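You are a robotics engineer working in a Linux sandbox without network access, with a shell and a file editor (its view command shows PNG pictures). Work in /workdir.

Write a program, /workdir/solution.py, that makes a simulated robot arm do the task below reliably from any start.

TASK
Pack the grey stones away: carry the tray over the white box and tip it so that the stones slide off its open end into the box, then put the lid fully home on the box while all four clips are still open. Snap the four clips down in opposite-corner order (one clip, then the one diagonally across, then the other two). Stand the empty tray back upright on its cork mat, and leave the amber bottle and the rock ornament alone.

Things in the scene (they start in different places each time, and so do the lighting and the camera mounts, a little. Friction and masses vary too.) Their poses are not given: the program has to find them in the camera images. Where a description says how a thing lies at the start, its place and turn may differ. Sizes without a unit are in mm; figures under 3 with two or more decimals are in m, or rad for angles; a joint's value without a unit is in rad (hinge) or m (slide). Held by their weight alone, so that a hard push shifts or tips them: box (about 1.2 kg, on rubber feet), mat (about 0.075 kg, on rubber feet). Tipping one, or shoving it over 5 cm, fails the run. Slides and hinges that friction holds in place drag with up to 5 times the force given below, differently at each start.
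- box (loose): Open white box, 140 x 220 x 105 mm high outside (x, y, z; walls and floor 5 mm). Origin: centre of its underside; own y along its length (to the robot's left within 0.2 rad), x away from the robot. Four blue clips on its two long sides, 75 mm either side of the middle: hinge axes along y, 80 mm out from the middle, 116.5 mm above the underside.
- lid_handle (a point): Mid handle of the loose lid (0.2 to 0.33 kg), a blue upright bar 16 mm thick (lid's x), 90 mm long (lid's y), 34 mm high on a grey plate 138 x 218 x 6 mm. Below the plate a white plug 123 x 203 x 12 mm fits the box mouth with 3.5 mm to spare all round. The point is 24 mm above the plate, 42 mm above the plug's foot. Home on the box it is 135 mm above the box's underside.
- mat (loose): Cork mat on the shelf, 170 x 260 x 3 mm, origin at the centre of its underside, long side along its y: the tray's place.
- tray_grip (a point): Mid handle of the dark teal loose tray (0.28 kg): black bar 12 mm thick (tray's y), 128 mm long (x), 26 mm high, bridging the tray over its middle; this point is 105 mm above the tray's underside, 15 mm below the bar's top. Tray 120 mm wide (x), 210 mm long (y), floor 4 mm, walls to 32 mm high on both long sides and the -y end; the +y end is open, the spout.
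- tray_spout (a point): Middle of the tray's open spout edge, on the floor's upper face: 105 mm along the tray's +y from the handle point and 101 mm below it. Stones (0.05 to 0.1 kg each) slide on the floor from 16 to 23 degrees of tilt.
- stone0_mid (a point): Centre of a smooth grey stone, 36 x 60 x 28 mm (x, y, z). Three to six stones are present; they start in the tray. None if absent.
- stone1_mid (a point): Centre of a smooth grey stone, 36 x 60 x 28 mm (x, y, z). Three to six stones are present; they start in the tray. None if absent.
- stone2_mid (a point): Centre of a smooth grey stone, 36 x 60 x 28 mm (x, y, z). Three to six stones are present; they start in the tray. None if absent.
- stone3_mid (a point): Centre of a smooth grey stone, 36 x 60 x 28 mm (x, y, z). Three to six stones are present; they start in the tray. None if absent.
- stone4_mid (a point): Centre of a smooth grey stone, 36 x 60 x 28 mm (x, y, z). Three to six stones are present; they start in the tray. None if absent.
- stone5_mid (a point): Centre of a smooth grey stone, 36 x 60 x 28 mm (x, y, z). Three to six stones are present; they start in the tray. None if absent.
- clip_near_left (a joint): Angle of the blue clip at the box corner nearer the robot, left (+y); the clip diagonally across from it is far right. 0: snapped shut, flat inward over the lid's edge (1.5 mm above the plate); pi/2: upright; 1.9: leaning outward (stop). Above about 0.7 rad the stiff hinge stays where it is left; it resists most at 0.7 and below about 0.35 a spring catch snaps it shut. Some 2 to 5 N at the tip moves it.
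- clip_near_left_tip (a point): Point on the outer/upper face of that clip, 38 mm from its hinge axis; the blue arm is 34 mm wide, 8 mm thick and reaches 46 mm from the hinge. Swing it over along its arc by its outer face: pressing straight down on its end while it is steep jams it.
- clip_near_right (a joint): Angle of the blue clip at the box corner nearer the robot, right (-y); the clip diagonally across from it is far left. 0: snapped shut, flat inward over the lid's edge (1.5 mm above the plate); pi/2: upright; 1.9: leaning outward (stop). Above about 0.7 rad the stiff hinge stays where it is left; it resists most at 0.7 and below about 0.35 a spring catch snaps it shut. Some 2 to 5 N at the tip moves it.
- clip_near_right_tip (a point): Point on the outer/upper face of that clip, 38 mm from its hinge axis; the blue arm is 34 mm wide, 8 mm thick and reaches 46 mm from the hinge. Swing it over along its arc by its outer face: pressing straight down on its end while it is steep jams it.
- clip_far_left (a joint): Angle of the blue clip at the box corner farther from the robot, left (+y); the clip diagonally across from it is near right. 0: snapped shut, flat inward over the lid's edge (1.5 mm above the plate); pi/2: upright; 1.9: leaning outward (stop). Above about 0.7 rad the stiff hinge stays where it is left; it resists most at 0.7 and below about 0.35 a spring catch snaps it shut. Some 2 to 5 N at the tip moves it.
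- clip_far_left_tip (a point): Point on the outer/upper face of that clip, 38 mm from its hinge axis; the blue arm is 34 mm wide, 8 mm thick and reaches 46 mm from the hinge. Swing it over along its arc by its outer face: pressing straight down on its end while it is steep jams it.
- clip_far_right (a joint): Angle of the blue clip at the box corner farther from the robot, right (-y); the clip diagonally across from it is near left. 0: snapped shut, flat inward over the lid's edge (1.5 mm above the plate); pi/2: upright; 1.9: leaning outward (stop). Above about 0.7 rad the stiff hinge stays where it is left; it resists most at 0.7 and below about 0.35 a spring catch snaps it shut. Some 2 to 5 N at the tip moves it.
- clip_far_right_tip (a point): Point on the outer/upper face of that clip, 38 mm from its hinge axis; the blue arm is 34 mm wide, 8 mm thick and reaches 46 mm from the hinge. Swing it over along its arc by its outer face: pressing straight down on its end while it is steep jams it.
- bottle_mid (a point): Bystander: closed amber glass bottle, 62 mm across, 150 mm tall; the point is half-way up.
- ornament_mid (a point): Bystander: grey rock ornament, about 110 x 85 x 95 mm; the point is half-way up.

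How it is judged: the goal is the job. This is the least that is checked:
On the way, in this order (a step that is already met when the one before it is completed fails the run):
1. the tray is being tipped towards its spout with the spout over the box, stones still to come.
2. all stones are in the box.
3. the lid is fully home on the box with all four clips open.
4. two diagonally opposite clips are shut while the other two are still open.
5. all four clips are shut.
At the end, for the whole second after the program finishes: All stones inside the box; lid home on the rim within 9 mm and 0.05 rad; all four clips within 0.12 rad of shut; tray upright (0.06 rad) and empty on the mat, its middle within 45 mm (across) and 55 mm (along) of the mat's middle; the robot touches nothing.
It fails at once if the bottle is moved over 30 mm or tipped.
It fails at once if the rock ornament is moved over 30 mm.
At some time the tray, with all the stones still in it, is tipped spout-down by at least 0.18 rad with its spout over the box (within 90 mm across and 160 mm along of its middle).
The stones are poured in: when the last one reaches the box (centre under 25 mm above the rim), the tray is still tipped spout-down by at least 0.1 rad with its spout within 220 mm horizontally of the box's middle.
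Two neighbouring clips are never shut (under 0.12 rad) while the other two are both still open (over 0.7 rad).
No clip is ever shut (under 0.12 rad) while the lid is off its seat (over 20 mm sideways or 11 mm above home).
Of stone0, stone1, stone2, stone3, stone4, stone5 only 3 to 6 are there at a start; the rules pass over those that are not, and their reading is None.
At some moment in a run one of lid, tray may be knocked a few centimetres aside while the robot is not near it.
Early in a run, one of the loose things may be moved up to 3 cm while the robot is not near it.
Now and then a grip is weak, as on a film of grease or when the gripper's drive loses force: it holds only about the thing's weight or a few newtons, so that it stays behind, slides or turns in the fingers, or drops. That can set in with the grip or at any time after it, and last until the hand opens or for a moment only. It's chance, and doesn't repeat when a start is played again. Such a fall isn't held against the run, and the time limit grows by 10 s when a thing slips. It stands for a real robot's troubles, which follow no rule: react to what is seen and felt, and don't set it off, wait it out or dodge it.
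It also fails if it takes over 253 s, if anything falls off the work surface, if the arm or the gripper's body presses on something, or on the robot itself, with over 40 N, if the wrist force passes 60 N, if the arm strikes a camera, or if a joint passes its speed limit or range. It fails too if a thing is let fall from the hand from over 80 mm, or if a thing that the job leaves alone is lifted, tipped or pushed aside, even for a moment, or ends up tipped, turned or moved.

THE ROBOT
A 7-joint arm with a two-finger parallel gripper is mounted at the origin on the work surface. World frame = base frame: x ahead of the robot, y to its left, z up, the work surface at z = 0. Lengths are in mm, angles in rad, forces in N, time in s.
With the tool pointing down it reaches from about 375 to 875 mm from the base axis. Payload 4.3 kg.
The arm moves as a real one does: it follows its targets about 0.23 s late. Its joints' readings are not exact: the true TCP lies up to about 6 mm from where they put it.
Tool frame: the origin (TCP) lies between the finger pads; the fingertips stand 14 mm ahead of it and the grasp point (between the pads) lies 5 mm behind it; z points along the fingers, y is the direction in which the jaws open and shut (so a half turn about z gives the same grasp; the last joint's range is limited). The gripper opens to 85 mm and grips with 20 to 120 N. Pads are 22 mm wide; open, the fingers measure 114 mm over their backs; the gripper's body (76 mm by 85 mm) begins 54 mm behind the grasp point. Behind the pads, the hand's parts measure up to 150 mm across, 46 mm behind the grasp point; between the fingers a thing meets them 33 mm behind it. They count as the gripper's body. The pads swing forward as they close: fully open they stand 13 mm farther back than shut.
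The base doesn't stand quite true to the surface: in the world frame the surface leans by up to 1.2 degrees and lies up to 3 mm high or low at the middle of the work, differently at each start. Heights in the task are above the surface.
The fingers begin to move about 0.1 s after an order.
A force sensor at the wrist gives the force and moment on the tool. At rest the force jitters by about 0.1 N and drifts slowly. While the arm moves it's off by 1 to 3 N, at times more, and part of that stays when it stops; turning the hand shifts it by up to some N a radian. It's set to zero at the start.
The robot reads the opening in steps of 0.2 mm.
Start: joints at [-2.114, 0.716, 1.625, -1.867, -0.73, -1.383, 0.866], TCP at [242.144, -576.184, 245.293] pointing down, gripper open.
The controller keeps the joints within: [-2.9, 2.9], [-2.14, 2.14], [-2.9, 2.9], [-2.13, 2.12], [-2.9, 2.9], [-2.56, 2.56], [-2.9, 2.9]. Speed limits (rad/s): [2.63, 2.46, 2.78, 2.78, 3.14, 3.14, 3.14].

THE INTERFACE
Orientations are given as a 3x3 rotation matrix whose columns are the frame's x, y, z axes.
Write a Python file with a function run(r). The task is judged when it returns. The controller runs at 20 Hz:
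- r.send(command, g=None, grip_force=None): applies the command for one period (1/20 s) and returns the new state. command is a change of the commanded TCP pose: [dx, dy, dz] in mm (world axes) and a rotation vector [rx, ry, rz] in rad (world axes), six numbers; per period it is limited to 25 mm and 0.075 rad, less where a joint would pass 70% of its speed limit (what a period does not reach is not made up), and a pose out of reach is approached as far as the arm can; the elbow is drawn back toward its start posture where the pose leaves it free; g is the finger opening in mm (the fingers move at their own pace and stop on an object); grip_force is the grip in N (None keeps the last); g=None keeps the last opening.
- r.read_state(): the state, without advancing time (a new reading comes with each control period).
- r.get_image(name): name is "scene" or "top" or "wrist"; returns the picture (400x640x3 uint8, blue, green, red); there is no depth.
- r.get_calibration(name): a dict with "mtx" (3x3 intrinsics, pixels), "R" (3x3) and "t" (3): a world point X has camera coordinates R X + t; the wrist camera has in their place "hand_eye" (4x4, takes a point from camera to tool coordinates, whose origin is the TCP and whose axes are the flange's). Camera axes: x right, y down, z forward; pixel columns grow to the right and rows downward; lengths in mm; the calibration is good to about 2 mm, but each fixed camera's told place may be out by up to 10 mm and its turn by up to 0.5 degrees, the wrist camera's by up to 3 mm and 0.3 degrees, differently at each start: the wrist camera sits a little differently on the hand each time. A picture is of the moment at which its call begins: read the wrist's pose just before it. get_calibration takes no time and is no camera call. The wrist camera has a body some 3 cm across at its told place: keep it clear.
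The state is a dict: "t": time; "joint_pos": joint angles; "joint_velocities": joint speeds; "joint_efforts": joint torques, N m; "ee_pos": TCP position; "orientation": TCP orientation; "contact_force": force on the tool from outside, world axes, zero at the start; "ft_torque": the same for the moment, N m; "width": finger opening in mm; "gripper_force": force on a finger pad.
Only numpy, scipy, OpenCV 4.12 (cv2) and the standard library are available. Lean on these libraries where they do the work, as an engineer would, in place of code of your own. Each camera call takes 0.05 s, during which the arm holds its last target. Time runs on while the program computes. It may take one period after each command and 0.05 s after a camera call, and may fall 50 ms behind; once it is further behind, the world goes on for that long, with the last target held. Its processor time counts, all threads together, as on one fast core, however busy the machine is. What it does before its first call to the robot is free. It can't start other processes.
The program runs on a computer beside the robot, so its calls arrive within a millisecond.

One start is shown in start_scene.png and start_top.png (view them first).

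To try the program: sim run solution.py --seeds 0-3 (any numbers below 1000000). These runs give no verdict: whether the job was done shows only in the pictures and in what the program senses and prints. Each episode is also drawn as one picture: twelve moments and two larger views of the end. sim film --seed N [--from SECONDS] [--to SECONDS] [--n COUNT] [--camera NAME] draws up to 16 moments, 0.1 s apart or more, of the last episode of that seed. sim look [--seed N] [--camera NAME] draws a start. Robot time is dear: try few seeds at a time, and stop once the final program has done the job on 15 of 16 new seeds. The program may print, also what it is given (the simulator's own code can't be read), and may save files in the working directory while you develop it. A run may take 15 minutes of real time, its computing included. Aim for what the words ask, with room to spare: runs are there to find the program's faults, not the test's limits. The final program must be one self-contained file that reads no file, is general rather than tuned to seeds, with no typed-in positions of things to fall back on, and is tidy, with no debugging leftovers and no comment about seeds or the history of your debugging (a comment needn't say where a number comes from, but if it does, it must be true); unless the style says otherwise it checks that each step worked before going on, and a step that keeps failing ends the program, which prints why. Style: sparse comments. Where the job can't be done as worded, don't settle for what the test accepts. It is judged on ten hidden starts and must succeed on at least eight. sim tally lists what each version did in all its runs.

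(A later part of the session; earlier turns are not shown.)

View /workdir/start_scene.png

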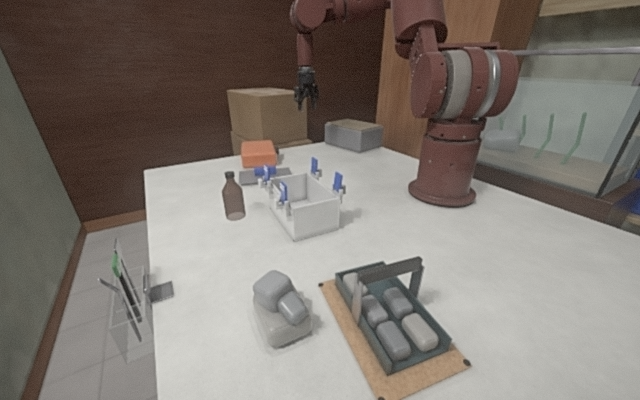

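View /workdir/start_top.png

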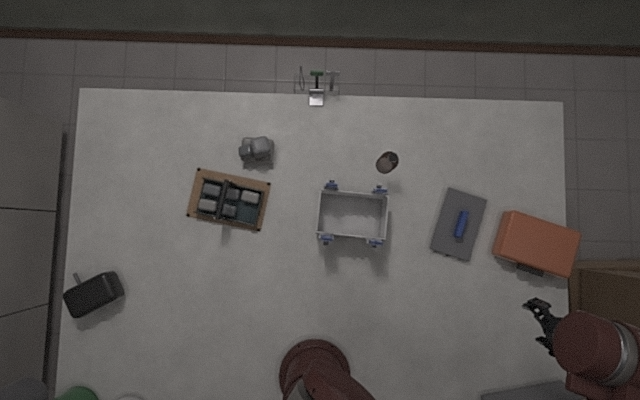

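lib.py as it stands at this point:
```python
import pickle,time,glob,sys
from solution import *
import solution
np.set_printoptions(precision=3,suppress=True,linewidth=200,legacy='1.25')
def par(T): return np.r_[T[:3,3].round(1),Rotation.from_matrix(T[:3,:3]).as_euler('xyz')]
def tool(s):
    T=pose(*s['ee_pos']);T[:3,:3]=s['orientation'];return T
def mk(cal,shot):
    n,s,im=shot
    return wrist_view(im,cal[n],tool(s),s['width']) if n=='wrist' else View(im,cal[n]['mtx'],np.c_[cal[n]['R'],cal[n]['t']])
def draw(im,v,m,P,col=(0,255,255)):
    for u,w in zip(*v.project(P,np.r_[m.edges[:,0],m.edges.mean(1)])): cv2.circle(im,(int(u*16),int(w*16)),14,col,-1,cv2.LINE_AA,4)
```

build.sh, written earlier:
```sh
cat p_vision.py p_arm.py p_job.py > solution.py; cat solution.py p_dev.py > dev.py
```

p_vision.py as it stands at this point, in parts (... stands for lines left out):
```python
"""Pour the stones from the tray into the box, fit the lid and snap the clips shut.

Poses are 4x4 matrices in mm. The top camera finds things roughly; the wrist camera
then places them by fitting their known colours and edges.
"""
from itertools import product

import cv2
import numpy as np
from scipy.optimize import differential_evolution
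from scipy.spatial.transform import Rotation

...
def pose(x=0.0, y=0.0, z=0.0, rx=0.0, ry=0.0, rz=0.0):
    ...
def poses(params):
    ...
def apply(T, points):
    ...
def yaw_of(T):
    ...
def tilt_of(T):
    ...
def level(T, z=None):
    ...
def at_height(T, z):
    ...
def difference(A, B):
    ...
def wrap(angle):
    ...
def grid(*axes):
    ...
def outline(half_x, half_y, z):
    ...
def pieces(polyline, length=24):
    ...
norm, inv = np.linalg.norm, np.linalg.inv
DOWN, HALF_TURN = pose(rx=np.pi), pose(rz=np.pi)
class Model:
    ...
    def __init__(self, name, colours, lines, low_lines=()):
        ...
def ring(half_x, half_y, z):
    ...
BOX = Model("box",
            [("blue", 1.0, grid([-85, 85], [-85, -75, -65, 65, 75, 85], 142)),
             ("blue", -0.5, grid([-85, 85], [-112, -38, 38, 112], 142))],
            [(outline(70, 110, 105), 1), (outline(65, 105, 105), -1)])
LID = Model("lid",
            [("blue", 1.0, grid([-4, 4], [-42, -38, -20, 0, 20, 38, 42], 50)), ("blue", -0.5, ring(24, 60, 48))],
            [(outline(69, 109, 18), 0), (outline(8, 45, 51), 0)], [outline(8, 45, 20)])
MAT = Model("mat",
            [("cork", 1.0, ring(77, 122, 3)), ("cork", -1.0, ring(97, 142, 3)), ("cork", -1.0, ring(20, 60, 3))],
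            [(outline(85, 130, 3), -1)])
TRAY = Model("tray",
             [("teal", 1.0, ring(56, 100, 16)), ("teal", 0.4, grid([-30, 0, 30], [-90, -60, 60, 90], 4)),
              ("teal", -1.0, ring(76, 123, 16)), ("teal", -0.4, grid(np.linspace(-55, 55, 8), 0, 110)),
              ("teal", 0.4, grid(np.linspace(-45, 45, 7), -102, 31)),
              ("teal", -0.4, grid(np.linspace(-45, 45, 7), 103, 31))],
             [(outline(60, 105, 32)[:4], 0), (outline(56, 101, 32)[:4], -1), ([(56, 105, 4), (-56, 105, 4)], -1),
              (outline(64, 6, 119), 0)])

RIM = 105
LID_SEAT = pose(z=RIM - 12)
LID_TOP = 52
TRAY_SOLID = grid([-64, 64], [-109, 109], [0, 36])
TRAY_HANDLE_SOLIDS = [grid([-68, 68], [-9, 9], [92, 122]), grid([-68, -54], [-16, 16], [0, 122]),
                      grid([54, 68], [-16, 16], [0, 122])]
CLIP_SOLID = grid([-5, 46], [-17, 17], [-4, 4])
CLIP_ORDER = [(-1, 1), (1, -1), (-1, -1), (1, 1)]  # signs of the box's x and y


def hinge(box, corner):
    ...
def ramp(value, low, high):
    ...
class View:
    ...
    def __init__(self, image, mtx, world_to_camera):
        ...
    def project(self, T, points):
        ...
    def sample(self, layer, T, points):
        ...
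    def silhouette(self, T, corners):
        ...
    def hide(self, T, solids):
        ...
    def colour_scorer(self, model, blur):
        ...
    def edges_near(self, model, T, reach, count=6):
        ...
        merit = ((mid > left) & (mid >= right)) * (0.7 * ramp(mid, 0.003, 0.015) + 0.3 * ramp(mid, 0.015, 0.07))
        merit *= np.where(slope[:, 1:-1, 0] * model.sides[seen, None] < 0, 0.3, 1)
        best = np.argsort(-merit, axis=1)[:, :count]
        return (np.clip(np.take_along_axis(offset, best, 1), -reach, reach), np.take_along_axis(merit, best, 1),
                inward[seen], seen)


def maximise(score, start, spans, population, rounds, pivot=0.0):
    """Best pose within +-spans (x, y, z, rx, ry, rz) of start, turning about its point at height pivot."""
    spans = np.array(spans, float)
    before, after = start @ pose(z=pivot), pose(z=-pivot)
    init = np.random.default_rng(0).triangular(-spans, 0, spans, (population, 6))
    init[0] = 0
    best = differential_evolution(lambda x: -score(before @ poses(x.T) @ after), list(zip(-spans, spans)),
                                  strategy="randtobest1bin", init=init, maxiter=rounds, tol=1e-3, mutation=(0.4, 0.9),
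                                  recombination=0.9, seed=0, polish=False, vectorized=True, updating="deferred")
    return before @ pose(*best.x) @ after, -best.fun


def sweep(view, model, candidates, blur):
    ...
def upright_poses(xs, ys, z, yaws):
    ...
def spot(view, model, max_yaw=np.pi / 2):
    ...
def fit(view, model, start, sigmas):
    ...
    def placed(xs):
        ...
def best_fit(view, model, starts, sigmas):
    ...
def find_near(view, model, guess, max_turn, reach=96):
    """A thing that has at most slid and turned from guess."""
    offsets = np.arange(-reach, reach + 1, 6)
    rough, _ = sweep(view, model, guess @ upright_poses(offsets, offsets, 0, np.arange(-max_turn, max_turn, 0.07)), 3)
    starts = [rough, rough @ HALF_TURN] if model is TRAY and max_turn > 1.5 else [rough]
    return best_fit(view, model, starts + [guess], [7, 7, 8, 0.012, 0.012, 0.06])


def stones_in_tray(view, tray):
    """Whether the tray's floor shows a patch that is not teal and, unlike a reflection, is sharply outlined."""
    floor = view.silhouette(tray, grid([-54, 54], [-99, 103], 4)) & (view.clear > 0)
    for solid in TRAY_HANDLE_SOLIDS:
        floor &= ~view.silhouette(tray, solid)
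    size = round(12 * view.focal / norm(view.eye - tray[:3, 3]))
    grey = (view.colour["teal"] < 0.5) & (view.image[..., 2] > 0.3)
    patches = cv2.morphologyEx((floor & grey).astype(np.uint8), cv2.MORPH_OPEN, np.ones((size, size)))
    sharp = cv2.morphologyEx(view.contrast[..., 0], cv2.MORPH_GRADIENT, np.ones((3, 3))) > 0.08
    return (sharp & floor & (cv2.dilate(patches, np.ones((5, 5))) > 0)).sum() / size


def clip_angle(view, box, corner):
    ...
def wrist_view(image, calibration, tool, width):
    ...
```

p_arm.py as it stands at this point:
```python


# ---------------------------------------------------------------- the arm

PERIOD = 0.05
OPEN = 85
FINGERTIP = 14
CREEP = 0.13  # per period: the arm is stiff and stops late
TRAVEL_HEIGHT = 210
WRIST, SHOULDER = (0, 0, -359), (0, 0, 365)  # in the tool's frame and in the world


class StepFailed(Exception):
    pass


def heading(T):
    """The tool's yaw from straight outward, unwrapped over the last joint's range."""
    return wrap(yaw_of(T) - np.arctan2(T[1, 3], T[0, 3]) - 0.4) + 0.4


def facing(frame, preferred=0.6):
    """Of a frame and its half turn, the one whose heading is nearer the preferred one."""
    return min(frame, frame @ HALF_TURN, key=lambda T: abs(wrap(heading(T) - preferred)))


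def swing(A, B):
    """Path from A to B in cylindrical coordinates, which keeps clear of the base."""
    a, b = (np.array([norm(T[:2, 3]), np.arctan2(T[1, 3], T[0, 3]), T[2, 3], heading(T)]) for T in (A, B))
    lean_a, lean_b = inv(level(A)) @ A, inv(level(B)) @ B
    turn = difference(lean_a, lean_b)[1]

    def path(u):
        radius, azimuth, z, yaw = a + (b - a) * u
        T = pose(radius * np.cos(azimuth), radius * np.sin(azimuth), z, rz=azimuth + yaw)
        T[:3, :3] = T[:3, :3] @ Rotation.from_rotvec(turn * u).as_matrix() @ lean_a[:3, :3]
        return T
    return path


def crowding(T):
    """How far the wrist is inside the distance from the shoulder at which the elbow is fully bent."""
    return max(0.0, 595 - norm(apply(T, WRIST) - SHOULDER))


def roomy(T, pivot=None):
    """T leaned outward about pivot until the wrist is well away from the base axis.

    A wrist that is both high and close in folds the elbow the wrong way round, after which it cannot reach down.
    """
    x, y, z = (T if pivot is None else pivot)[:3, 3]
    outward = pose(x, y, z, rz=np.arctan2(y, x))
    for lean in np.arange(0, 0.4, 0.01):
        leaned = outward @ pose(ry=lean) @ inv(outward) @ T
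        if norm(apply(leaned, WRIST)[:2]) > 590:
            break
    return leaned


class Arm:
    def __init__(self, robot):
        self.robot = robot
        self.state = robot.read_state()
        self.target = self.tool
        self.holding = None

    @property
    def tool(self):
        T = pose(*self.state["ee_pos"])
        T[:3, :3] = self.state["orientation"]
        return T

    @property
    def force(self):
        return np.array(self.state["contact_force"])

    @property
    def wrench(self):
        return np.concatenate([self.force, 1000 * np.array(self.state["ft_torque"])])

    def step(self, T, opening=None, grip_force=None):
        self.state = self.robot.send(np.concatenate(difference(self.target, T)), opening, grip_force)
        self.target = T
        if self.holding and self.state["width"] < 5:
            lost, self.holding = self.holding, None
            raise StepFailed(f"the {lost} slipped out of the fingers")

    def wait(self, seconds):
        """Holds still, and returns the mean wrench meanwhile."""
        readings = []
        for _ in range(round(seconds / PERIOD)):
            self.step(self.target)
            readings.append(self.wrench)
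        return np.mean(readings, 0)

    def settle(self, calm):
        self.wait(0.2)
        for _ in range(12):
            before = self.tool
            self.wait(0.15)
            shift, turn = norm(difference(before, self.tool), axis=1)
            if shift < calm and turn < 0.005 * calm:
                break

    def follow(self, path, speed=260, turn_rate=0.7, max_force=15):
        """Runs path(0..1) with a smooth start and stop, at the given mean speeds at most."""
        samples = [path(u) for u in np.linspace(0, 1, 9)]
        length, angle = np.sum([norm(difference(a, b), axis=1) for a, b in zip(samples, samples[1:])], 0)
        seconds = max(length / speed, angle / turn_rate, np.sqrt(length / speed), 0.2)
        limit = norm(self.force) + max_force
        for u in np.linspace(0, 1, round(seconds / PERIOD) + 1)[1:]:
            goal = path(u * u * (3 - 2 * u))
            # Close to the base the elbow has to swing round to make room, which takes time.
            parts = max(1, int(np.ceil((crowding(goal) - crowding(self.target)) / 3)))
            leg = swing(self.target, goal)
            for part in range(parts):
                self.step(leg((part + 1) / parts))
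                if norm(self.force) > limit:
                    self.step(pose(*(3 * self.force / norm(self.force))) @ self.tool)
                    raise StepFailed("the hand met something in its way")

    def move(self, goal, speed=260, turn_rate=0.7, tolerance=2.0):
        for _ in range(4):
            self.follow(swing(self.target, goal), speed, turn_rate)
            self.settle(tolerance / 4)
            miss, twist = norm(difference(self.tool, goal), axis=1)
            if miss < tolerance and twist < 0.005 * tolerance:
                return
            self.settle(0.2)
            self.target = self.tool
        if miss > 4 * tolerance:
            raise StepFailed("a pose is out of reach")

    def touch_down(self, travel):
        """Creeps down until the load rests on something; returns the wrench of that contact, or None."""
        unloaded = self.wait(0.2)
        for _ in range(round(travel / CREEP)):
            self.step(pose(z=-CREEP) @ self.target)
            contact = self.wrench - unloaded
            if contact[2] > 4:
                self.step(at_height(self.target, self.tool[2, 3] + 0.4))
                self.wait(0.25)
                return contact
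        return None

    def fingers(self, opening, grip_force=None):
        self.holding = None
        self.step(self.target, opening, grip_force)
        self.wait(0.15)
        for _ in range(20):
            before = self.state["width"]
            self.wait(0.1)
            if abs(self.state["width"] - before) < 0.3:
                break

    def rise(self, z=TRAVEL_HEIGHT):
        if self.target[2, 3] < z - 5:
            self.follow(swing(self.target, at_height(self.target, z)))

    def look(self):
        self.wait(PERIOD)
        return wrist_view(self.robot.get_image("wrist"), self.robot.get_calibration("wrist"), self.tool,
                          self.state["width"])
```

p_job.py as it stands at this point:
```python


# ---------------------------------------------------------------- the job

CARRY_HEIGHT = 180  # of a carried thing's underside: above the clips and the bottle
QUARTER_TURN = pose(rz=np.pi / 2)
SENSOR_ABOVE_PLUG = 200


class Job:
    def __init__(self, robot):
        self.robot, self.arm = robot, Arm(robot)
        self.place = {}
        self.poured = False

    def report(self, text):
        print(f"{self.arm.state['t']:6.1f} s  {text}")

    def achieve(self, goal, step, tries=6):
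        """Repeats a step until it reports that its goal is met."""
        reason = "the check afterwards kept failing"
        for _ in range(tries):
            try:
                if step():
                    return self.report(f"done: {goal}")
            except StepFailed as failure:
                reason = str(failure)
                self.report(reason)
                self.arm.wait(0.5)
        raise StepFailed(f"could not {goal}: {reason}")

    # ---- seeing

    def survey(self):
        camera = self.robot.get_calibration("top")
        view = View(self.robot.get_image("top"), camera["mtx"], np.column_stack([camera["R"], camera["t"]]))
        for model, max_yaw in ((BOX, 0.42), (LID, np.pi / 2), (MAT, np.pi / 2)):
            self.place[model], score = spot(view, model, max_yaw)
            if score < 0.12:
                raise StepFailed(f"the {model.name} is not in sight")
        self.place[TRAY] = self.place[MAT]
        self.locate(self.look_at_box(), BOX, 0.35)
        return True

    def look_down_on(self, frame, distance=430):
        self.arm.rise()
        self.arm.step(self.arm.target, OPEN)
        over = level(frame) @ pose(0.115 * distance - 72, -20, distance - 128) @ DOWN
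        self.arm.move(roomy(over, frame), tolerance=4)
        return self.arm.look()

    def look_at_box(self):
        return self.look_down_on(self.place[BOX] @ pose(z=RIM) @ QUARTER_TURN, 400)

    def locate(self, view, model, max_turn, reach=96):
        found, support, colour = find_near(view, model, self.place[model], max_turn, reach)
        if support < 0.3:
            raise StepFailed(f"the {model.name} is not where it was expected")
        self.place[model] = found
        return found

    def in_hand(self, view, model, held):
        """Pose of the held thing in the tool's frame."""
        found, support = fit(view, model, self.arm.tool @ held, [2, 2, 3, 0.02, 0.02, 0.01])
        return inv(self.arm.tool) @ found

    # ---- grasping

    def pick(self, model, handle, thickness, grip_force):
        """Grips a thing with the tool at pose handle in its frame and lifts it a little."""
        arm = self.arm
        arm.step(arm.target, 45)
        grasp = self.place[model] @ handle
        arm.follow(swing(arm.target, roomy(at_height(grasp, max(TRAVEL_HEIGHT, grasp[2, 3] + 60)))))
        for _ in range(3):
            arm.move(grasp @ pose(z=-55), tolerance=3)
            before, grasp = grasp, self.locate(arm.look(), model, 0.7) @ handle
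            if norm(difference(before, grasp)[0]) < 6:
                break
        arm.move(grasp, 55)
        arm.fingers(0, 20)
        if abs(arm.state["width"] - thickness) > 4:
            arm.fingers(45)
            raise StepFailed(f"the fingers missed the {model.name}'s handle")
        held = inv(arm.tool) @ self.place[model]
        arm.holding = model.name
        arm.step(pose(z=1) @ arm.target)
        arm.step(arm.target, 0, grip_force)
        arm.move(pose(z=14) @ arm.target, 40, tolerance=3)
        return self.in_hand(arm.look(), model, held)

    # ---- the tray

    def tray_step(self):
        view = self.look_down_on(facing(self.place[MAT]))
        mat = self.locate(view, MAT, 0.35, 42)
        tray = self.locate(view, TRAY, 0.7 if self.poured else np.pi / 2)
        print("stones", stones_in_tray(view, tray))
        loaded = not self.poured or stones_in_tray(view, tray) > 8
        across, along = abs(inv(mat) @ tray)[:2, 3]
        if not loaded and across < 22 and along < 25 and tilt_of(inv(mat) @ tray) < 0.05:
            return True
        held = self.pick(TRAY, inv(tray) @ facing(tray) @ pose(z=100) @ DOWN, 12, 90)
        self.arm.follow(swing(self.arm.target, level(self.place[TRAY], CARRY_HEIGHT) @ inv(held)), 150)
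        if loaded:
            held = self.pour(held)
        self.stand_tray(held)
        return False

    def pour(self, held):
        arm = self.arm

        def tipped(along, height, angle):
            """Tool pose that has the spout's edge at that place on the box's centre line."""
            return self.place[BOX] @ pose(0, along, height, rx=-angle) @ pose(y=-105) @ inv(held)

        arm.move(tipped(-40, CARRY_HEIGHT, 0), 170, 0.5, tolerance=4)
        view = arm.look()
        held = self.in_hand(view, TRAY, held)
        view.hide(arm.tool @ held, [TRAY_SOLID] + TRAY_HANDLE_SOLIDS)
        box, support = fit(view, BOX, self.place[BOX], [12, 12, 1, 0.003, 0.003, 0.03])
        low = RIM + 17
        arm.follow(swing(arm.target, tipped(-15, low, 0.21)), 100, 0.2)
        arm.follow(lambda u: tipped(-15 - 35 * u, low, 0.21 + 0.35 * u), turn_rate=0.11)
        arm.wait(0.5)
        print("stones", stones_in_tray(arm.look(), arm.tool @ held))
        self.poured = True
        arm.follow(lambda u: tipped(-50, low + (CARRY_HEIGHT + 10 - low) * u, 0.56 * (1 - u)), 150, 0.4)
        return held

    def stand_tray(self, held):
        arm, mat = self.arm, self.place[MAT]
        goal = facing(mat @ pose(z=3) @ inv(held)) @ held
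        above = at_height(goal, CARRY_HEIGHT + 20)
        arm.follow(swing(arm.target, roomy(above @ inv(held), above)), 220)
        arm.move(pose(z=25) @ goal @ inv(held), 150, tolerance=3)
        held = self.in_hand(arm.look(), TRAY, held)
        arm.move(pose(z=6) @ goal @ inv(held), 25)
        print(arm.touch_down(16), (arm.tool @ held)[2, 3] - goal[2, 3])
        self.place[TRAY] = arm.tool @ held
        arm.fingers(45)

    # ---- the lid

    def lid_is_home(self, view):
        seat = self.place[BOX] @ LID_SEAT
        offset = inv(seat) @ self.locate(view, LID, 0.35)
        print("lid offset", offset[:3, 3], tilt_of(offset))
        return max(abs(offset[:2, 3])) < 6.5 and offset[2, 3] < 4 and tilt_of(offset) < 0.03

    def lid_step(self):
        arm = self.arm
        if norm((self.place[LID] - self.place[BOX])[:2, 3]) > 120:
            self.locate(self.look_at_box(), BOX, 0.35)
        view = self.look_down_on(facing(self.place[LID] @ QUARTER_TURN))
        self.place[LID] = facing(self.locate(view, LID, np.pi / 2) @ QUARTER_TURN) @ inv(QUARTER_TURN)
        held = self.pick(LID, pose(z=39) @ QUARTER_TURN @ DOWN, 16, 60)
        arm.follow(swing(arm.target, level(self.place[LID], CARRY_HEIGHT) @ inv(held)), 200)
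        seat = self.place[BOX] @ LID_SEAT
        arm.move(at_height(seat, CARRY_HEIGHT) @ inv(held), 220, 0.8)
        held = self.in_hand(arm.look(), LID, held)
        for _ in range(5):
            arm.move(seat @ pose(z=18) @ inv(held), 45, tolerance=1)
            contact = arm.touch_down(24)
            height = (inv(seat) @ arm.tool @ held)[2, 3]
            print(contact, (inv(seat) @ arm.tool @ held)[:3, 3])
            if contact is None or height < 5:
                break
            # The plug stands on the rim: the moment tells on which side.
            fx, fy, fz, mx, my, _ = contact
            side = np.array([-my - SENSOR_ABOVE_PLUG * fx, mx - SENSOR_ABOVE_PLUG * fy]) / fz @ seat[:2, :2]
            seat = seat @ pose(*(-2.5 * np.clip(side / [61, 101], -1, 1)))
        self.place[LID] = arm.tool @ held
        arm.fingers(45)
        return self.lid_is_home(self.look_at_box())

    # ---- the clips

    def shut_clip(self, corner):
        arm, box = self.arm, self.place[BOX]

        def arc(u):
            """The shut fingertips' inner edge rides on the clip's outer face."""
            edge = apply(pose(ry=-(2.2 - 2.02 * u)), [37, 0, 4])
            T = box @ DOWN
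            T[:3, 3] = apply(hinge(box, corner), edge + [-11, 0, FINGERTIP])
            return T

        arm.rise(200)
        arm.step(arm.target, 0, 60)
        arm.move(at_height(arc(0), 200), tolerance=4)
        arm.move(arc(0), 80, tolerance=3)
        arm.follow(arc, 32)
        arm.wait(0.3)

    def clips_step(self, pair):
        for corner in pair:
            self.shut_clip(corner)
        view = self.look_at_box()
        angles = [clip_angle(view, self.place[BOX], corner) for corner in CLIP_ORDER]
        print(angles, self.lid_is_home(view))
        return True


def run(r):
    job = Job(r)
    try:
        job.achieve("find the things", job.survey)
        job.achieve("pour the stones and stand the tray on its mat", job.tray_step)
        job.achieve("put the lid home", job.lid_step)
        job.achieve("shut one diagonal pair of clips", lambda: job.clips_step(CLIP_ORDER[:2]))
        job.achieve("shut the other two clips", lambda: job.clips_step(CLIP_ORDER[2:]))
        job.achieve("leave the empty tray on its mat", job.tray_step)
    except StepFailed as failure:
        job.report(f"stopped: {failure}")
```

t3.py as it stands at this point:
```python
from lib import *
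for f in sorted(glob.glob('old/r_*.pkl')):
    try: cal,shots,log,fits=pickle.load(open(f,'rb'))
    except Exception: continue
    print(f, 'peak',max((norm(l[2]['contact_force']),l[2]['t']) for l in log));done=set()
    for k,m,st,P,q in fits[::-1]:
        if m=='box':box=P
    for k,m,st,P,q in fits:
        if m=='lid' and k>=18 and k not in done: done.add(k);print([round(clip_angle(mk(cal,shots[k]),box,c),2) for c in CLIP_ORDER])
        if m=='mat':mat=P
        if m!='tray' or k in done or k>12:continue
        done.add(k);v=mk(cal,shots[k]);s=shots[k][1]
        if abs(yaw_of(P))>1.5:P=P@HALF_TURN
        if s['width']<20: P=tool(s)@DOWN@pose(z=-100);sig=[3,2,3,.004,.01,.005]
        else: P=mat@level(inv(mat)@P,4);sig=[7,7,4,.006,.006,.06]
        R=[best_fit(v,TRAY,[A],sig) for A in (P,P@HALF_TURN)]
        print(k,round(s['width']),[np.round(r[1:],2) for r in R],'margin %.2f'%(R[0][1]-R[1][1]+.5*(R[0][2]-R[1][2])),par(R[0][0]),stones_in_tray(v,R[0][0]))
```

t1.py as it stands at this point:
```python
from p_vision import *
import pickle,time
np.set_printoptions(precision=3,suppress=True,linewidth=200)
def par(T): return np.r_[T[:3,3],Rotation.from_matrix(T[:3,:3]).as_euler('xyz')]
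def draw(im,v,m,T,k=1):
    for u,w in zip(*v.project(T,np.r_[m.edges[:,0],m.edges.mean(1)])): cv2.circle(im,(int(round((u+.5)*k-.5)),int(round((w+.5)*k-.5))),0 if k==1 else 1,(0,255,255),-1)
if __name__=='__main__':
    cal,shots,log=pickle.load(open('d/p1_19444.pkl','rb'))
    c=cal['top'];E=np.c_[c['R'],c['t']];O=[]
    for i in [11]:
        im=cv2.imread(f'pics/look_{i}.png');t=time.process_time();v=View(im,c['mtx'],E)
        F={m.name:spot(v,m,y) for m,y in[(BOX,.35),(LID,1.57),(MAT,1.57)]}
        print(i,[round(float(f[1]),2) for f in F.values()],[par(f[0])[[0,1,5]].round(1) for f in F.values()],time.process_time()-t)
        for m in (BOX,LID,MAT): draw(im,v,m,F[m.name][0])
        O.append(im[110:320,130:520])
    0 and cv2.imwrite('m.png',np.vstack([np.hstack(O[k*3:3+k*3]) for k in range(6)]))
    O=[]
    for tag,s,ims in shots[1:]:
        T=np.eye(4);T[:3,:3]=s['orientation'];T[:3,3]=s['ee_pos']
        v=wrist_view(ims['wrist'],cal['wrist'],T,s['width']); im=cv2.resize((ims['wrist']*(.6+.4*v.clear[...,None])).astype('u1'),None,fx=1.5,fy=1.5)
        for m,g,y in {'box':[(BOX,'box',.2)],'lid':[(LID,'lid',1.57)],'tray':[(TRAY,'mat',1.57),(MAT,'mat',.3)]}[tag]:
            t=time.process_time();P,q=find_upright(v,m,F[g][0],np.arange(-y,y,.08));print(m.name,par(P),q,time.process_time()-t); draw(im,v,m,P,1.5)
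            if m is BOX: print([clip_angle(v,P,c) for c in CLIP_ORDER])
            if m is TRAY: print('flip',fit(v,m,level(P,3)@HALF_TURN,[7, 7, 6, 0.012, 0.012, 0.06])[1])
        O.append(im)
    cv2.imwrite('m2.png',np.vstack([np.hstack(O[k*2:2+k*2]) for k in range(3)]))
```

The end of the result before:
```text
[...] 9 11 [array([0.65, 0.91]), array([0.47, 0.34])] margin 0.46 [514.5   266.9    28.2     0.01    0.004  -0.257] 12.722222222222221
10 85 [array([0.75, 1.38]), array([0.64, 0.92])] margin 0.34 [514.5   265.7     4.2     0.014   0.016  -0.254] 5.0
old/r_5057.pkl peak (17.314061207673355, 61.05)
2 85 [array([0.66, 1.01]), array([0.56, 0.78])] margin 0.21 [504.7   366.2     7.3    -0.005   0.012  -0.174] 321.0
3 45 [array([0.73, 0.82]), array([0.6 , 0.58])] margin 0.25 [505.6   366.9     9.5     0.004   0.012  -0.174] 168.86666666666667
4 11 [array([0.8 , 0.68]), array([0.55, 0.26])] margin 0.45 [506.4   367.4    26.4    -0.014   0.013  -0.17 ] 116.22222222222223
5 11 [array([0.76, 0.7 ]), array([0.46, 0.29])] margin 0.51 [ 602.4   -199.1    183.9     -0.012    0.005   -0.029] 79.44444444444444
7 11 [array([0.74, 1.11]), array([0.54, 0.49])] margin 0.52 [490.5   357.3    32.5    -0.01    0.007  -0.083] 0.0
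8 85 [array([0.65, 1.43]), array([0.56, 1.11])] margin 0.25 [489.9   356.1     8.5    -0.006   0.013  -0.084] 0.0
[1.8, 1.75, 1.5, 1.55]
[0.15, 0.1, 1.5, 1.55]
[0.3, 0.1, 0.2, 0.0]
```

```bash
cd /workdir; python3 - <<'E'
s=open('p_vision.py').read()
a=s.index('def sweep');b=s.index('def stones_in_tray')
s=s[:a]+'''def colour_scorer(views, model, blur):
    scorers = [view.colour_scorer(model, blur) for view in views]
    return lambda Ts: np.mean([score(Ts) for score in scorers], 0)


def sweep(score, candidates):
    scores = [score(part) for part in np.array_split(candidates, len(candidates) // 4000 + 1)]
    return candidates[np.concatenate(scores).argmax()]


def flat_poses(xs, ys, yaws):
    out = np.tile(poses(grid(0, 0, 0, 0, 0, yaws)), (len(xs) * len(ys), 1, 1, 1))
    out[:, :, :2, 3] = grid(xs, ys)[:, None]
    return out.reshape(-1, 4, 4)


def spot(view, model, max_yaw):
    """Rough pose of a thing standing anywhere within the arm's reach, and its colour score."""
    candidates = flat_poses(np.arange(150, 880, 10), np.arange(-750, 751, 10), np.arange(-max_yaw, max_yaw, 0.14))
    rough = sweep(view.colour_scorer(model, 1.5), candidates)
    return maximise(view.colour_scorer(model, 0.8), rough, [12, 12, 0.1, 0.001, 0.001, 0.15])


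def fit(views, model, start, sigmas):
    """Pose refined on edges, and how well (0 to 1) the visible edges bear it out.

    sigmas say how far start may be out in x, y, z, rx, ry, rz. Many perturbed starts are drawn to their
    nearest edges side by side, so that a shadow or a parallel edge does not capture the fit.
    """
    middles = model.edges.mean(1)
    pivot = pose(z=middles[:, 2].mean())
    rng = np.random.default_rng(0)
    x, support = np.zeros(6), 0.0

    def placed(xs):
        return start @ pivot @ poses(np.atleast_2d(xs) * sigmas) @ inv(pivot)

    def measure(view):
        offset, merit, normal, seen = view.edges_near(model, placed(x)[0], 24)
        pixels = np.stack(view.project(placed(x + 0.1 * np.eye(7, 6, -1)), middles[seen]), axis=2)
        return offset, merit, ((pixels[1:] - pixels[0]) * normal).sum(2).T / 0.1

    for scatter in (1.0, 0.6, 0.3, 0.0):
        offset, merit, jacobian = map(np.concatenate, zip(*map(measure, views)))
        if len(offset) < 6:
            return start, 0.0
        moves = rng.normal(0, scatter, (250 if scatter else 1, 6))
        moves[0] = 0
        for width in (2.5, 2.5, 1.5, 1.5, 1.0, 1.0, 0.8, 0.8) if scatter > 0.5 else (1.2, 1.0, 0.8, 0.8):
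            error = offset - (moves @ jacobian.T)[..., None]
            weight = merit * np.exp(-0.5 * np.minimum((error / width) ** 2, 50))
            nearest = weight.argmax(2)[..., None]
            weight, error = (np.take_along_axis(v, nearest, 2)[..., 0] for v in (weight, error))
            prior = 0.8 * width ** 2
            hessian = (jacobian.T * weight[:, None]) @ jacobian + prior * np.eye(6)
            gradient = (weight * error) @ jacobian - prior * (x + moves)
            moves += np.linalg.solve(hessian, gradient[..., None])[..., 0]
        supports = (weight.sum(1) - 0.4 * ((x + moves) ** 2).sum(1)) / len(offset)
        x, support = x + moves[supports.argmax()], supports.max()
    return placed(x)[0], support


def best_fit(views, model, starts, sigmas):
    """The fit that edges and colours together bear out best, with both scores."""
    colours = colour_scorer(views, model, 1.5)
    fits = [fit(views, model, start, sigmas) for start in starts]
    return max(((T, support, colours(T[None])[0]) for T, support in fits), key=lambda f: f[1] + 0.5 * f[2])


def find_near(view, model, guess, max_turn):
    """A thing that has at most slid and turned from guess. The tray may be either way round."""
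    upright = tilt_of(guess) < 0.045
    guess = level(guess) if upright else guess
    offsets = np.arange(-96, 97, 6)
    rough = sweep(view.colour_scorer(model, 3), guess @ flat_poses(offsets, offsets, np.arange(-max_turn, max_turn, 0.07)))
    starts = [rough, guess] + ([rough @ HALF_TURN] if model is TRAY else [])
    lean = 0.012 if upright else 0.03
    return best_fit([view], model, starts, [7, 7, 8, lean, lean, 0.06])


def find_fallen(views, model, guess):
    """A thing that fell from about guess and may lie aslant, against or on the box."""
    rng = np.random.default_rng(0)
    coarse, fine = colour_scorer(views, model, 6), colour_scorer(views, model, 2.5)
    starts = []
    for z, rx in [(0, 0), (100, 0)] + list(product((30, 65, 100), (-0.8, -0.5, -0.2, 0.2, 0.5, 0.8))):
        spread = rng.uniform(-1, 1, (4000, 6)) * [110, 140, 15, 0.15, 0.3, 0.7] + [0, 0, z, rx, 0, 0]
        rough = sweep(coarse, level(guess, 0) @ poses(spread))
        starts.append(maximise(fine, rough, [30, 30, 30, 0.3, 0.45, 0.35]))
    starts = [T for T, _ in sorted(starts, key=lambda start: -start[1])[:4]]
    if model is LID:  # its colours say nothing about a roll about the handle
        starts = [T @ pose(z=LID_TOP, ry=roll + np.arctan2(T[2, 0], T[2, 2])) @ pose(z=-LID_TOP)
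                  for T in starts[:2] for roll in np.arange(-0.9, 0.91, 0.18)]
    found = best_fit(views, model, starts, [7, 7, 8, 0.07, 0.1, 0.06])[0]
    return best_fit(views, model, [found], [4, 4, 5, 0.03, 0.03, 0.03])


'''+s[b:]
a=s.index('def maximise');b=s.index('def colour_scorer(views')
s=s[:a]+'''def maximise(score, start, spans):
    """Best pose within +-spans (x, y, z, rx, ry, rz) of start, and its score."""
    spans = np.array(spans, float)
    best = differential_evolution(lambda x: -score(start @ poses(x.T)), list(zip(-spans, spans)), x0=np.zeros(6),
                                  popsize=10, maxiter=30, tol=1e-3, recombination=0.9, seed=0, polish=False,
                                  vectorized=True, updating="deferred")
    return start @ pose(*best.x), -best.fun


'''+s[b:]
s=s.replace('''"""Whether the tray's floor shows a patch that is not teal and, unlike a reflection, is sharply outlined."""''','''"""How much sharp outline the grey patches on the tray's floor have; a reflection has none."""''').replace("def stones_in_tray","def stone_outline")
s=s.replace("TRAY_SOLID = ","LID_HANDLE_SOLID = grid([-22, 22], [-60, 60], [18, LID_TOP])\nTRAY_SOLID = ")
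open('p_vision.py','w').write(s)

s=open('p_arm.py').read()
a=s.index('    def step');b=s.index('    def wait')
s=s[:a]+'''    def send(self, T, opening=None, grip_force=None):
        self.state = self.robot.send(np.concatenate(difference(self.target, T)), opening, grip_force)
        self.target = T

    def step(self, T, opening=None, grip_force=None):
        self.send(T, opening, grip_force)
        if norm(self.force) > self.max_force:
            self.give_way()
            raise StepFailed("the hand met something in its way")
        if self.holding and self.state["width"] < 5:
            lost, self.holding = self.holding, None
            raise Slipped(lost)

    def give_way(self):
        away = self.force / norm(self.force)
        self.send(pose(*(3 * away)) @ self.tool)
        for _ in range(8):
            self.send(self.target)

'''+s[b:]
s=s.replace(", turn_rate=0.7, max_force=15)",", turn_rate=0.7)").replace("        limit = norm(self.force) + max_force\n","")
s=s.replace('''                if norm(self.force) > limit:
                    self.step(pose(*(3 * self.force / norm(self.force))) @ self.tool)
                    raise StepFailed("the hand met something in its way")
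''','')
s=s.replace('''        self.holding = None

    @property''','''        self.holding = None
        self.max_force = MAX_FORCE

    @property''',1)
s=s.replace("FINGERTIP = 14\n","FINGERTIP = 14\nMAX_FORCE = 18\n")
s=s.replace('''class StepFailed(Exception):
    pass
''','''class StepFailed(Exception):
    pass


class Slipped(StepFailed):
    def __init__(self, model):
        super().__init__(f"the {model.name} slipped out of the fingers")
        self.model = model
''')
a=s.index('    def touch_down');b=s.index('    def rise')
s=s[:a]+'''    @contextmanager
    def expecting_contact(self):
        self.max_force = 2 * MAX_FORCE
        try:
            yield
        finally:
            self.max_force = MAX_FORCE

    def touch_down(self, travel, unloaded):
        """Creeps down until the load rests on something; returns the wrench of that contact, or None."""
        with self.expecting_contact():
            for _ in range(round(travel / CREEP)):
                contact = self.wrench - unloaded
                if contact[2] > 4:
                    self.step(at_height(self.target, self.tool[2, 3] + 0.4))
                    self.wait(0.25)
                    return contact
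                self.step(pose(z=-CREEP) @ self.target)
        return None

    def fingers(self, opening, grip_force=None):
        self.holding = None
        with self.expecting_contact():
            self.step(self.target, opening, grip_force)
            self.wait(0.15)
            for _ in range(20):
                before = self.state["width"]
                self.wait(0.1)
                if abs(self.state["width"] - before) < 0.3:
                    break

'''+s[b:]
open('p_arm.py','w').write(s)
s=open('p_vision.py').read()
s=s.replace("from itertools","from contextlib import contextmanager\nfrom itertools")
open('p_vision.py','w').write(s)
E
cat > p_job.py <<'E'


# ---------------------------------------------------------------- the job

CARRY_HEIGHT = 180  # of a carried thing's underside: above the clips and the bottle
QUARTER_TURN = pose(rz=np.pi / 2)
SENSOR_ABOVE_PLUG = 200
AJAR = 45
GRIPS = {TRAY: (pose(z=100) @ DOWN, 12, 90),  # tool pose on the thing, handle thickness, grip force
         LID: (pose(z=39) @ QUARTER_TURN @ DOWN, 16, 60)}


class Job:
    def __init__(self, robot):
        self.robot, self.arm = robot, Arm(robot)
        self.parked = self.arm.tool
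        self.place = {}  # where each thing was last seen or put
        self.astray = set()  # things that fell, or were not found there
        self.held = None  # pose of the gripped thing in the tool's frame
        self.loaded, self.poured = True, False

    def report(self, text):
        print(f"{self.arm.state['t']:6.1f} s  {text}")

    def achieve(self, goal, step, tries=7):
        """Repeats a step until it reports that its goal is met."""
        reason = "the check afterwards kept failing"
        for _ in range(tries):
            try:
                if step():
                    return self.report(f"done: {goal}")
            except StepFailed as failure:
                if isinstance(failure, Slipped):
                    self.place[failure.model] = self.arm.tool @ self.held
                    self.astray.add(failure.model)
                reason = str(failure)
                self.report(reason)
        raise StepFailed(f"could not {goal}: {reason}")

    # ---- seeing

    def top_view(self):
        if norm(difference(self.arm.target, self.parked)[0]) > 10:
            self.arm.rise()
            self.arm.move(self.parked, tolerance=4)
        camera = self.robot.get_calibration("top")
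        return View(self.robot.get_image("top"), camera["mtx"], np.column_stack([camera["R"], camera["t"]]))

    def survey(self):
        view = self.top_view()
        for model, max_yaw in ((MAT, np.pi / 2), (LID, np.pi / 2), (BOX, 0.42)):
            self.place[model], score = spot(view, model, max_yaw)
            if score < 0.1:
                raise StepFailed(f"the {model.name} is not in sight")
            if model is LID:
                view.hide(self.place[LID], [LID_HANDLE_SOLID])
        self.place[TRAY] = self.place[MAT]
        self.locate(self.look_at_box(), BOX, 0.35)
        return True

    def look_down_on(self, frame, distance=430, slant=0.0):
        self.arm.rise()
        self.arm.step(self.arm.target, OPEN)
        over = level(frame) @ pose(rx=slant) @ pose(0.115 * distance - 72, -20, distance - 128) @ DOWN
        self.arm.move(roomy(over, frame), tolerance=4)
        return self.arm.look()

    def look_at_box(self):
        return self.look_down_on(self.place[BOX] @ pose(z=RIM) @ QUARTER_TURN, 400)

    def accept(self, model, found, support, colour):
        if support < 0.42 or colour < 0.3:
            self.astray.add(model)
            raise StepFailed(f"the {model.name} is not where it was expected")
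        self.astray.discard(model)
        self.place[model] = found
        return found

    def locate(self, view, model, max_turn):
        return self.accept(model, *find_near(view, model, self.place[model], max_turn))

    def inspect(self, model):
        """Finds the tray or the lid from above, and returns the view."""
        frame = facing(level(self.place[model], 0) @ level(GRIPS[model][0], 0))
        if model in self.astray:
            views = [self.look_down_on(at_height(frame, 50), 480, slant) for slant in (0.3, -0.1)]
            self.accept(model, *find_fallen(views, model, self.place[model]))
            return views[-1]
        view = self.look_down_on(at_height(frame, self.place[model][2, 3]))
        self.locate(view, model, np.pi / 2)
        return view

    def check_grip(self):
        """Measures where the gripped thing sits in the fingers; returns the view and how far it has shifted."""
        arm = self.arm
        view, before = arm.look(), self.held
        sigmas = [2, 2, 3, 0.02, 0.02, 0.01]
        found, support = fit([view], arm.holding, arm.tool @ before, sigmas)
        if support < 0.55:
            slid = [arm.tool @ T @ before for T in poses(grid(0, 0, [0, 8, 16, 24], 0, np.arange(-3, 4) * 0.1, 0))]
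            found = best_fit([view], arm.holding, slid, np.multiply(sigmas, 1.5))[0]
        self.held = inv(arm.tool) @ found
        corners = arm.holding.edges[:, 0]
        return view, norm(apply(self.held, corners) - apply(before, corners), axis=1).max()

    # ---- handling

    def carrying(self, T):
        """The tool pose that has the gripped thing at T."""
        return T @ inv(self.held)

    def pick(self, model):
        arm = self.arm
        handle, thickness, grip_force = GRIPS[model]
        if tilt_of(self.place[model]) > 1.0:
            raise StepFailed(f"the {model.name} lies with its handle out of reach")
        arm.step(arm.target, AJAR)
        grasp = facing(self.place[model] @ handle)
        approach = grasp @ pose(z=-55)
        arm.glide(roomy(at_height(approach, max(TRAVEL_HEIGHT, approach[2, 3] + 20))))
        for _ in range(3):
            arm.move(grasp @ pose(z=-55), tolerance=3)
            before, grasp = grasp, facing(self.locate(arm.look(), model, 0.7) @ handle, heading(grasp))
            if norm(difference(before, grasp)[0]) < 8:
                break
        arm.move(grasp, 55)
        arm.fingers(0, 20)
        if abs(arm.state["width"] - thickness) > 4:
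            arm.fingers(AJAR)
            raise StepFailed(f"the fingers missed the {model.name}'s handle")
        self.held = inv(arm.tool) @ self.place[model]
        with arm.expecting_contact():
            arm.glide(pose(z=2) @ arm.target, 20)  # the pads push forward as the grip tightens
        arm.fingers(0, grip_force)
        arm.holding = model
        if arm.state["gripper_force"] < 0.5 * grip_force:
            arm.fingers(AJAR)
            raise StepFailed(f"the grip on the {model.name} is weak")
        arm.move(pose(z=14) @ arm.target, 40, tolerance=3)
        if self.check_grip()[1] > 9 and tilt_of(self.place[model]) < 0.05:
            arm.touch_down(16, arm.wait(0.15))
            arm.fingers(AJAR)
            raise StepFailed(f"the {model.name} slides in the fingers")

    def lift(self, speed):
        now = self.arm.target @ self.held
        if now[2, 3] < CARRY_HEIGHT - 5:
            self.arm.glide(self.carrying(level(now, CARRY_HEIGHT)), speed)

    def release(self):
        self.place[self.arm.holding] = self.arm.tool @ self.held
        self.arm.fingers(AJAR)

    # ---- the tray

    def tray_step(self):
        if not self.arm.holding:
            view, tray = self.inspect(TRAY), self.place[TRAY]
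            mat, support, _ = find_near(view, MAT, self.place[MAT], 0.35)
            if support > 0.5:
                self.place[MAT] = mat
            self.loaded = not self.poured or stone_outline(view, tray) > 16
            offset = inv(self.place[MAT]) @ tray
            if not self.loaded and max(abs(offset[:2, 3])) < 22 and tilt_of(offset) < 0.04:
                return True
            self.pick(TRAY)
        self.lift(150)
        if self.loaded:
            self.pour()
        self.stand_tray()
        return False

    def pour(self):
        arm = self.arm

        def tipped(along, height, angle):
            """Tool pose that has the spout's edge at that place over the box's centre line."""
            return self.carrying(self.place[BOX] @ pose(0, along, height, rx=-angle) @ pose(y=-105))

        arm.move(tipped(-40, CARRY_HEIGHT, 0), 170, 0.5, tolerance=4)
        view, _ = self.check_grip()
        view.hide(arm.tool @ self.held, [TRAY_SOLID] + TRAY_HANDLE_SOLIDS)
        shifted = self.place[BOX] @ flat_poses([-20, 0, 20], [-20, 0, 20], 0)
        box, support, _ = best_fit([view], BOX, shifted, [8, 8, 1, 0.003, 0.003, 0.04])
        if support > 0.45 and norm(difference(box, self.place[BOX])[0]) > 7:
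            self.place[BOX] = box
            arm.glide(tipped(-40, CARRY_HEIGHT, 0), 100)
        low = RIM + 17
        arm.glide(tipped(-15, low, 0.21), 100, 0.2)
        arm.follow(lambda u: tipped(-15 - 35 * u, low, 0.21 + 0.35 * u), turn_rate=0.11)
        arm.wait(0.5)
        self.loaded, self.poured = False, True
        arm.follow(lambda u: tipped(-50, low + (CARRY_HEIGHT + 10 - low) * u, 0.56 * (1 - u)), 150, 0.4)

    def stand_tray(self):
        arm = self.arm
        goal = facing(self.carrying(self.place[MAT] @ pose(z=4))) @ self.held
        above = at_height(goal, CARRY_HEIGHT + 20)
        arm.glide(roomy(self.carrying(above), above), 220)
        arm.move(self.carrying(pose(z=40) @ goal), 150, tolerance=3)
        self.check_grip()
        unloaded = arm.wait(0.15)
        arm.move(self.carrying(pose(z=9) @ goal), 25)
        if arm.touch_down(25, unloaded) is None:
            raise StepFailed("the tray did not come to rest on the mat")
        self.release()

    # ---- the lid

    def lid_is_home(self, view):
        offset = inv(self.place[BOX] @ LID_SEAT) @ self.locate(view, LID, 0.35)
        return max(abs(offset[:2, 3])) < 7 and offset[2, 3] < 4 and tilt_of(offset) < 0.04

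    def lid_step(self):
        arm = self.arm
        if not arm.holding:
            if norm((self.place[LID] - self.place[BOX])[:2, 3]) > 190:
                self.prepare_box()
            self.inspect(LID)
            self.pick(LID)
        self.lift(200)
        seat = facing(self.carrying(self.place[BOX] @ LID_SEAT), np.pi / 2) @ self.held
        arm.move(self.carrying(at_height(seat, CARRY_HEIGHT)), 220, 0.8)
        self.check_grip()
        unloaded = arm.wait(0.15)
        for _ in range(5):
            arm.move(self.carrying(seat @ pose(z=19)), 45, tolerance=1)
            contact = arm.touch_down(26, unloaded)
            if contact is None or (inv(seat) @ arm.tool @ self.held)[2, 3] < 5:
                break
            # The plug stands on the rim: the moment tells on which side.
            fx, fy, fz, mx, my, _ = contact
            side = np.array([-my - SENSOR_ABOVE_PLUG * fx, mx - SENSOR_ABOVE_PLUG * fy]) / fz @ seat[:2, :2]
            seat = seat @ pose(*(-2.5 * np.clip(side / [61, 101], -1, 1)))
        self.release()
        return self.lid_is_home(self.look_at_box())

    def prepare_box(self):
        """Measures the open box, and pushes back any clip that leans into the lid's way."""
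        view = self.look_at_box()
        box = self.locate(view, BOX, 0.35)
        for corner in CLIP_ORDER:
            if clip_angle(view, box, corner) < 1.38:
                self.push_clip(corner, lambda u: (62 - 51 * u, 0, 18))
                raise StepFailed("a clip leaned inward and was pushed back")

    # ---- the clips

    def push_clip(self, corner, path):
        """Leads the middle of the shut fingertips along path(0..1), given in the hinge's frame."""
        arm, box = self.arm, self.place[BOX]

        def tool(u):
            T = box @ DOWN
            T[:3, 3] = apply(hinge(box, corner) @ pose(z=FINGERTIP), path(u))
            return T

        arm.rise(200)
        arm.step(arm.target, 0, 60)
        arm.move(at_height(tool(0), 200), tolerance=4)
        arm.move(tool(0), 80, tolerance=3)
        arm.follow(tool, 32)
        arm.wait(0.3)

    def clips_step(self, corners):
        """Shuts those of the clips that were last seen open, then looks at them and at the lid."""
        for corner in corners:
            if corner not in self.shut:
                # The fingertips' inner edge rides on the clip's outer face until the catch takes over.
                self.push_clip(corner, lambda u: apply(pose(x=-11, ry=2.02 * u - 2.2), [37, 0, 4]))
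        view = self.look_at_box()
        self.shut = {corner for corner in CLIP_ORDER if clip_angle(view, self.place[BOX], corner) < 0.5}
        if not self.lid_is_home(view):
            raise StepFailed("the lid has left its seat")
        return self.shut.issuperset(corners)


def run(r):
    job = Job(r)
    try:
        job.achieve("find the things", job.survey, 3)
        job.achieve("pour the stones and stand the tray on its mat", job.tray_step)
        job.achieve("put the lid home", job.lid_step)
        job.achieve("shut one diagonal pair of clips", lambda: job.clips_step(CLIP_ORDER[:2]), 3)
        job.achieve("shut all four clips", lambda: job.clips_step(CLIP_ORDER), 3)
        job.achieve("leave the empty tray on its mat", job.tray_step)
    except StepFailed as failure:
        job.report(f"stopped: {failure}")
E
python3 - <<'E'
s=open('/workdir/p_job.py').read()
s=s.replace("        self.loaded, self.poured = True, False\n","        self.loaded, self.poured = True, False\n        self.shut = set()\n")
open('/workdir/p_job.py','w').write(s)
s=open('/workdir/p_arm.py').read()
s=s.replace('''    def move(self''','''    def glide(self, goal, speed=260, turn_rate=0.7):
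        self.follow(swing(self.target, goal), speed, turn_rate)

    def move(self''').replace('''tolerance=2.0):
        for _ in range(4):
            self.follow(swing(self.target, goal), speed, turn_rate)''','''tolerance=2.0):
        """Goes to goal and comes to rest there, making up whatever the controller left out."""
        for _ in range(4):
            self.glide(goal, speed, turn_rate)''').replace("self.follow(swing(self.target, at_height(self.target, z)))","self.glide(at_height(self.target, z))")
open('/workdir/p_arm.py','w').write(s)
s=open('/workdir/p_dev.py').read()
s=s.replace("sig[0]!=7","sig[0]==2").replace("    cal={n:","""    global clip_angle,stone_outline
    _ca,_so,_td=clip_angle,stone_outline,Arm.touch_down
    def clip_angle(*a):
        x=_ca(*a);print('  clip %.2f'%x,end='\\n' if a[2]==CLIP_ORDER[-1] else '');return x
    def stone_outline(*a):
        x=_so(*a);print('   stones %.0f'%x);return x
    def td(s,*a):
        z=s.tool[2,3];x=_td(s,*a);print('   touch after %.1f'%(z-s.tool[2,3]),None if x is None else x.round(1));return x
    Arm.touch_down=td
    cal={n:""")
open('/workdir/p_dev.py','w').write(s)
E
sh build.sh; cat > t4.py <<'E'
from lib import *
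tops=[]
for f in sorted(glob.glob('old/r_*.pkl')+glob.glob('d/r_*.pkl')):
    cal,shots,log,fits=pickle.load(open(f,'rb'));tops.append((f,cal,shots[0]))
tops+=[(i,cal,('top',0,cv2.imread(f'pics/look_{i}.png'))) for i in [1,3,5,7,9,11]+list(range(14,26))]
for f,cal,sh in tops:
    v=mk(cal,sh);o=[]
    for m,y in ((MAT, np.pi / 2), (LID, np.pi / 2), (BOX, 0.42)):
        T,q=spot(v,m,y);o+=[par(T)[[0,1,5]].round(1),round(q,2)]
        if m is LID:v.hide(T,[LID_HANDLE_SOLID]);o+=['2nd %.2f'%spot(v,m,y)[1]]
    print(f,*o)
E
OMP_NUM_THREADS=1 python3 t4.py
```

```text
d/r_13961.pkl [ 419.1 -423.     0.2] 0.54 [473.9 278.3  -1. ] 0.98 2nd 0.41 [572.3 -43.8  -0.1] 0.69
d/r_17883.pkl [ 421.7 -255.3   -0.2] 0.68 [348.8 259.3   1.4] 0.96 2nd 0.40 [591.4  91.3   0. ] 0.66
d/r_19444.pkl [520.8 268.7  -0.3] 0.57 [ 510.5 -346.5    1.1] 0.98 2nd 0.42 [576.1 -85.3  -0.1] 0.74
d/r_5057.pkl [495.  355.3  -0.1] 0.44 [ 388.5 -310.9   -0.9] 0.68 2nd 0.41 [606.6 -58.7  -0. ] 0.51
old/r_13961.pkl [ 419.1 -423.     0.2] 0.54 [473.9 278.3  -1. ] 0.98 2nd 0.41 [572.3 -43.8  -0.1] 0.69
old/r_17883.pkl [ 421.7 -255.3   -0.2] 0.68 [348.8 259.3   1.4] 0.96 2nd 0.40 [591.4  91.3   0. ] 0.66
old/r_19444.pkl [520.8 268.7  -0.3] 0.57 [ 510.5 -346.5    1.1] 0.98 2nd 0.42 [576.1 -85.3  -0.1] 0.74
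old/r_5057.pkl [495.  355.3  -0.1] 0.44 [ 388.5 -310.9   -0.9] 0.68 2nd 0.41 [606.6 -58.7  -0. ] 0.51
1 [ 517.3 -230.9    0.2] 0.56 [613.1 361.8  -1. ] 0.98 2nd 0.40 [608.8  52.6  -0.2] 0.66
3 [ 428.  -346.3   -0. ] 0.63 [568.  245.3  -0.3] 0.97 2nd 0.34 [544.9 -29.9   0.2] 0.5
5 [ 455.8 -341.8   -0.2] 0.62 [511.5 375.8  -0.2] 0.92 2nd 0.42 [587.6  86.8  -0.2] 0.79
7 [ 442.1 -281.3   -0.2] 0.68 [375.5 233.    1.4] 0.96 2nd 0.40 [616.7  65.1  -0. ] 0.63
9 [ 479.7 -274.2   -0.2] 0.57 [457.7 365.9   1.2] 0.98 2nd 0.32 [562.7  39.9  -0.2] 0.63
11 [524.2 263.1  -0.3] 0.58 [ 536.2 -356.4    1.1] 0.98 2nd 0.42 [595.5 -90.4  -0.1] 0.75
14 [495.  355.3  -0.1] 0.44 [ 388.5 -310.9   -0.9] 0.68 2nd 0.41 [606.6 -58.7  -0. ] 0.51
15 [ 413.1 -459.3    0.2] 0.59 [483.6 253.2  -1.1] 0.98 2nd 0.41 [581.3 -69.6  -0.1] 0.7
16 [466.7 446.2  -0.1] 0.56 [ 369.5 -411.6   -1.4] 0.96 2nd 0.42 [624.2  35.8   0.1] 0.62
17 [460.9 247.6   0.3] 0.52 [ 553.3 -326.1   -1.5] 0.96 2nd 0.40 [566.1 -88.7   0.2] 0.78
18 [ 463.1 -312.4    0.2] 0.48 [441.8 287.2  -1.5] 0.9 2nd 0.42 [624.4  22.1  -0.2] 0.83
19 [513.6 246.8  -0.2] 0.54 [ 422.4 -388.2    1.4] 0.98 2nd 0.41 [531.1 -83.4  -0.2] 0.72
20 [ 616.3 -255.8   -0.2] 0.75 [425.  375.5   0.6] 0.99 2nd 0.41 [557.1  85.5  -0.1] 0.97
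21 [ 455.3 -270.7   -0.3] 0.54 [441.4 292.    0.5] 0.71 2nd 0.27 [571.2  48.6  -0.1] 0.36
22 [561.4 261.8   0.1] 0.75 [ 474.  -454.2   -1.5] 0.97 2nd 0.40 [630.8 -37.3   0.1] 0.66
23 [400.4 343.   -0.1] 0.4 [ 482.5 -230.3   -0.1] 0.87 2nd 0.34 [545.2  33.9  -0.2] 0.66
24 [ 509.  -398.5    0.3] 0.59 [374.5 203.7  -0.6] 0.98 2nd 0.40 [593.3  56.3  -0. ] 0.7
25 [412.2 243.3   0.1] 0.46 [ 581.8 -369.9    1.4] 0.91 2nd 0.25 [604.5 -46.6  -0.1] 0.33
```

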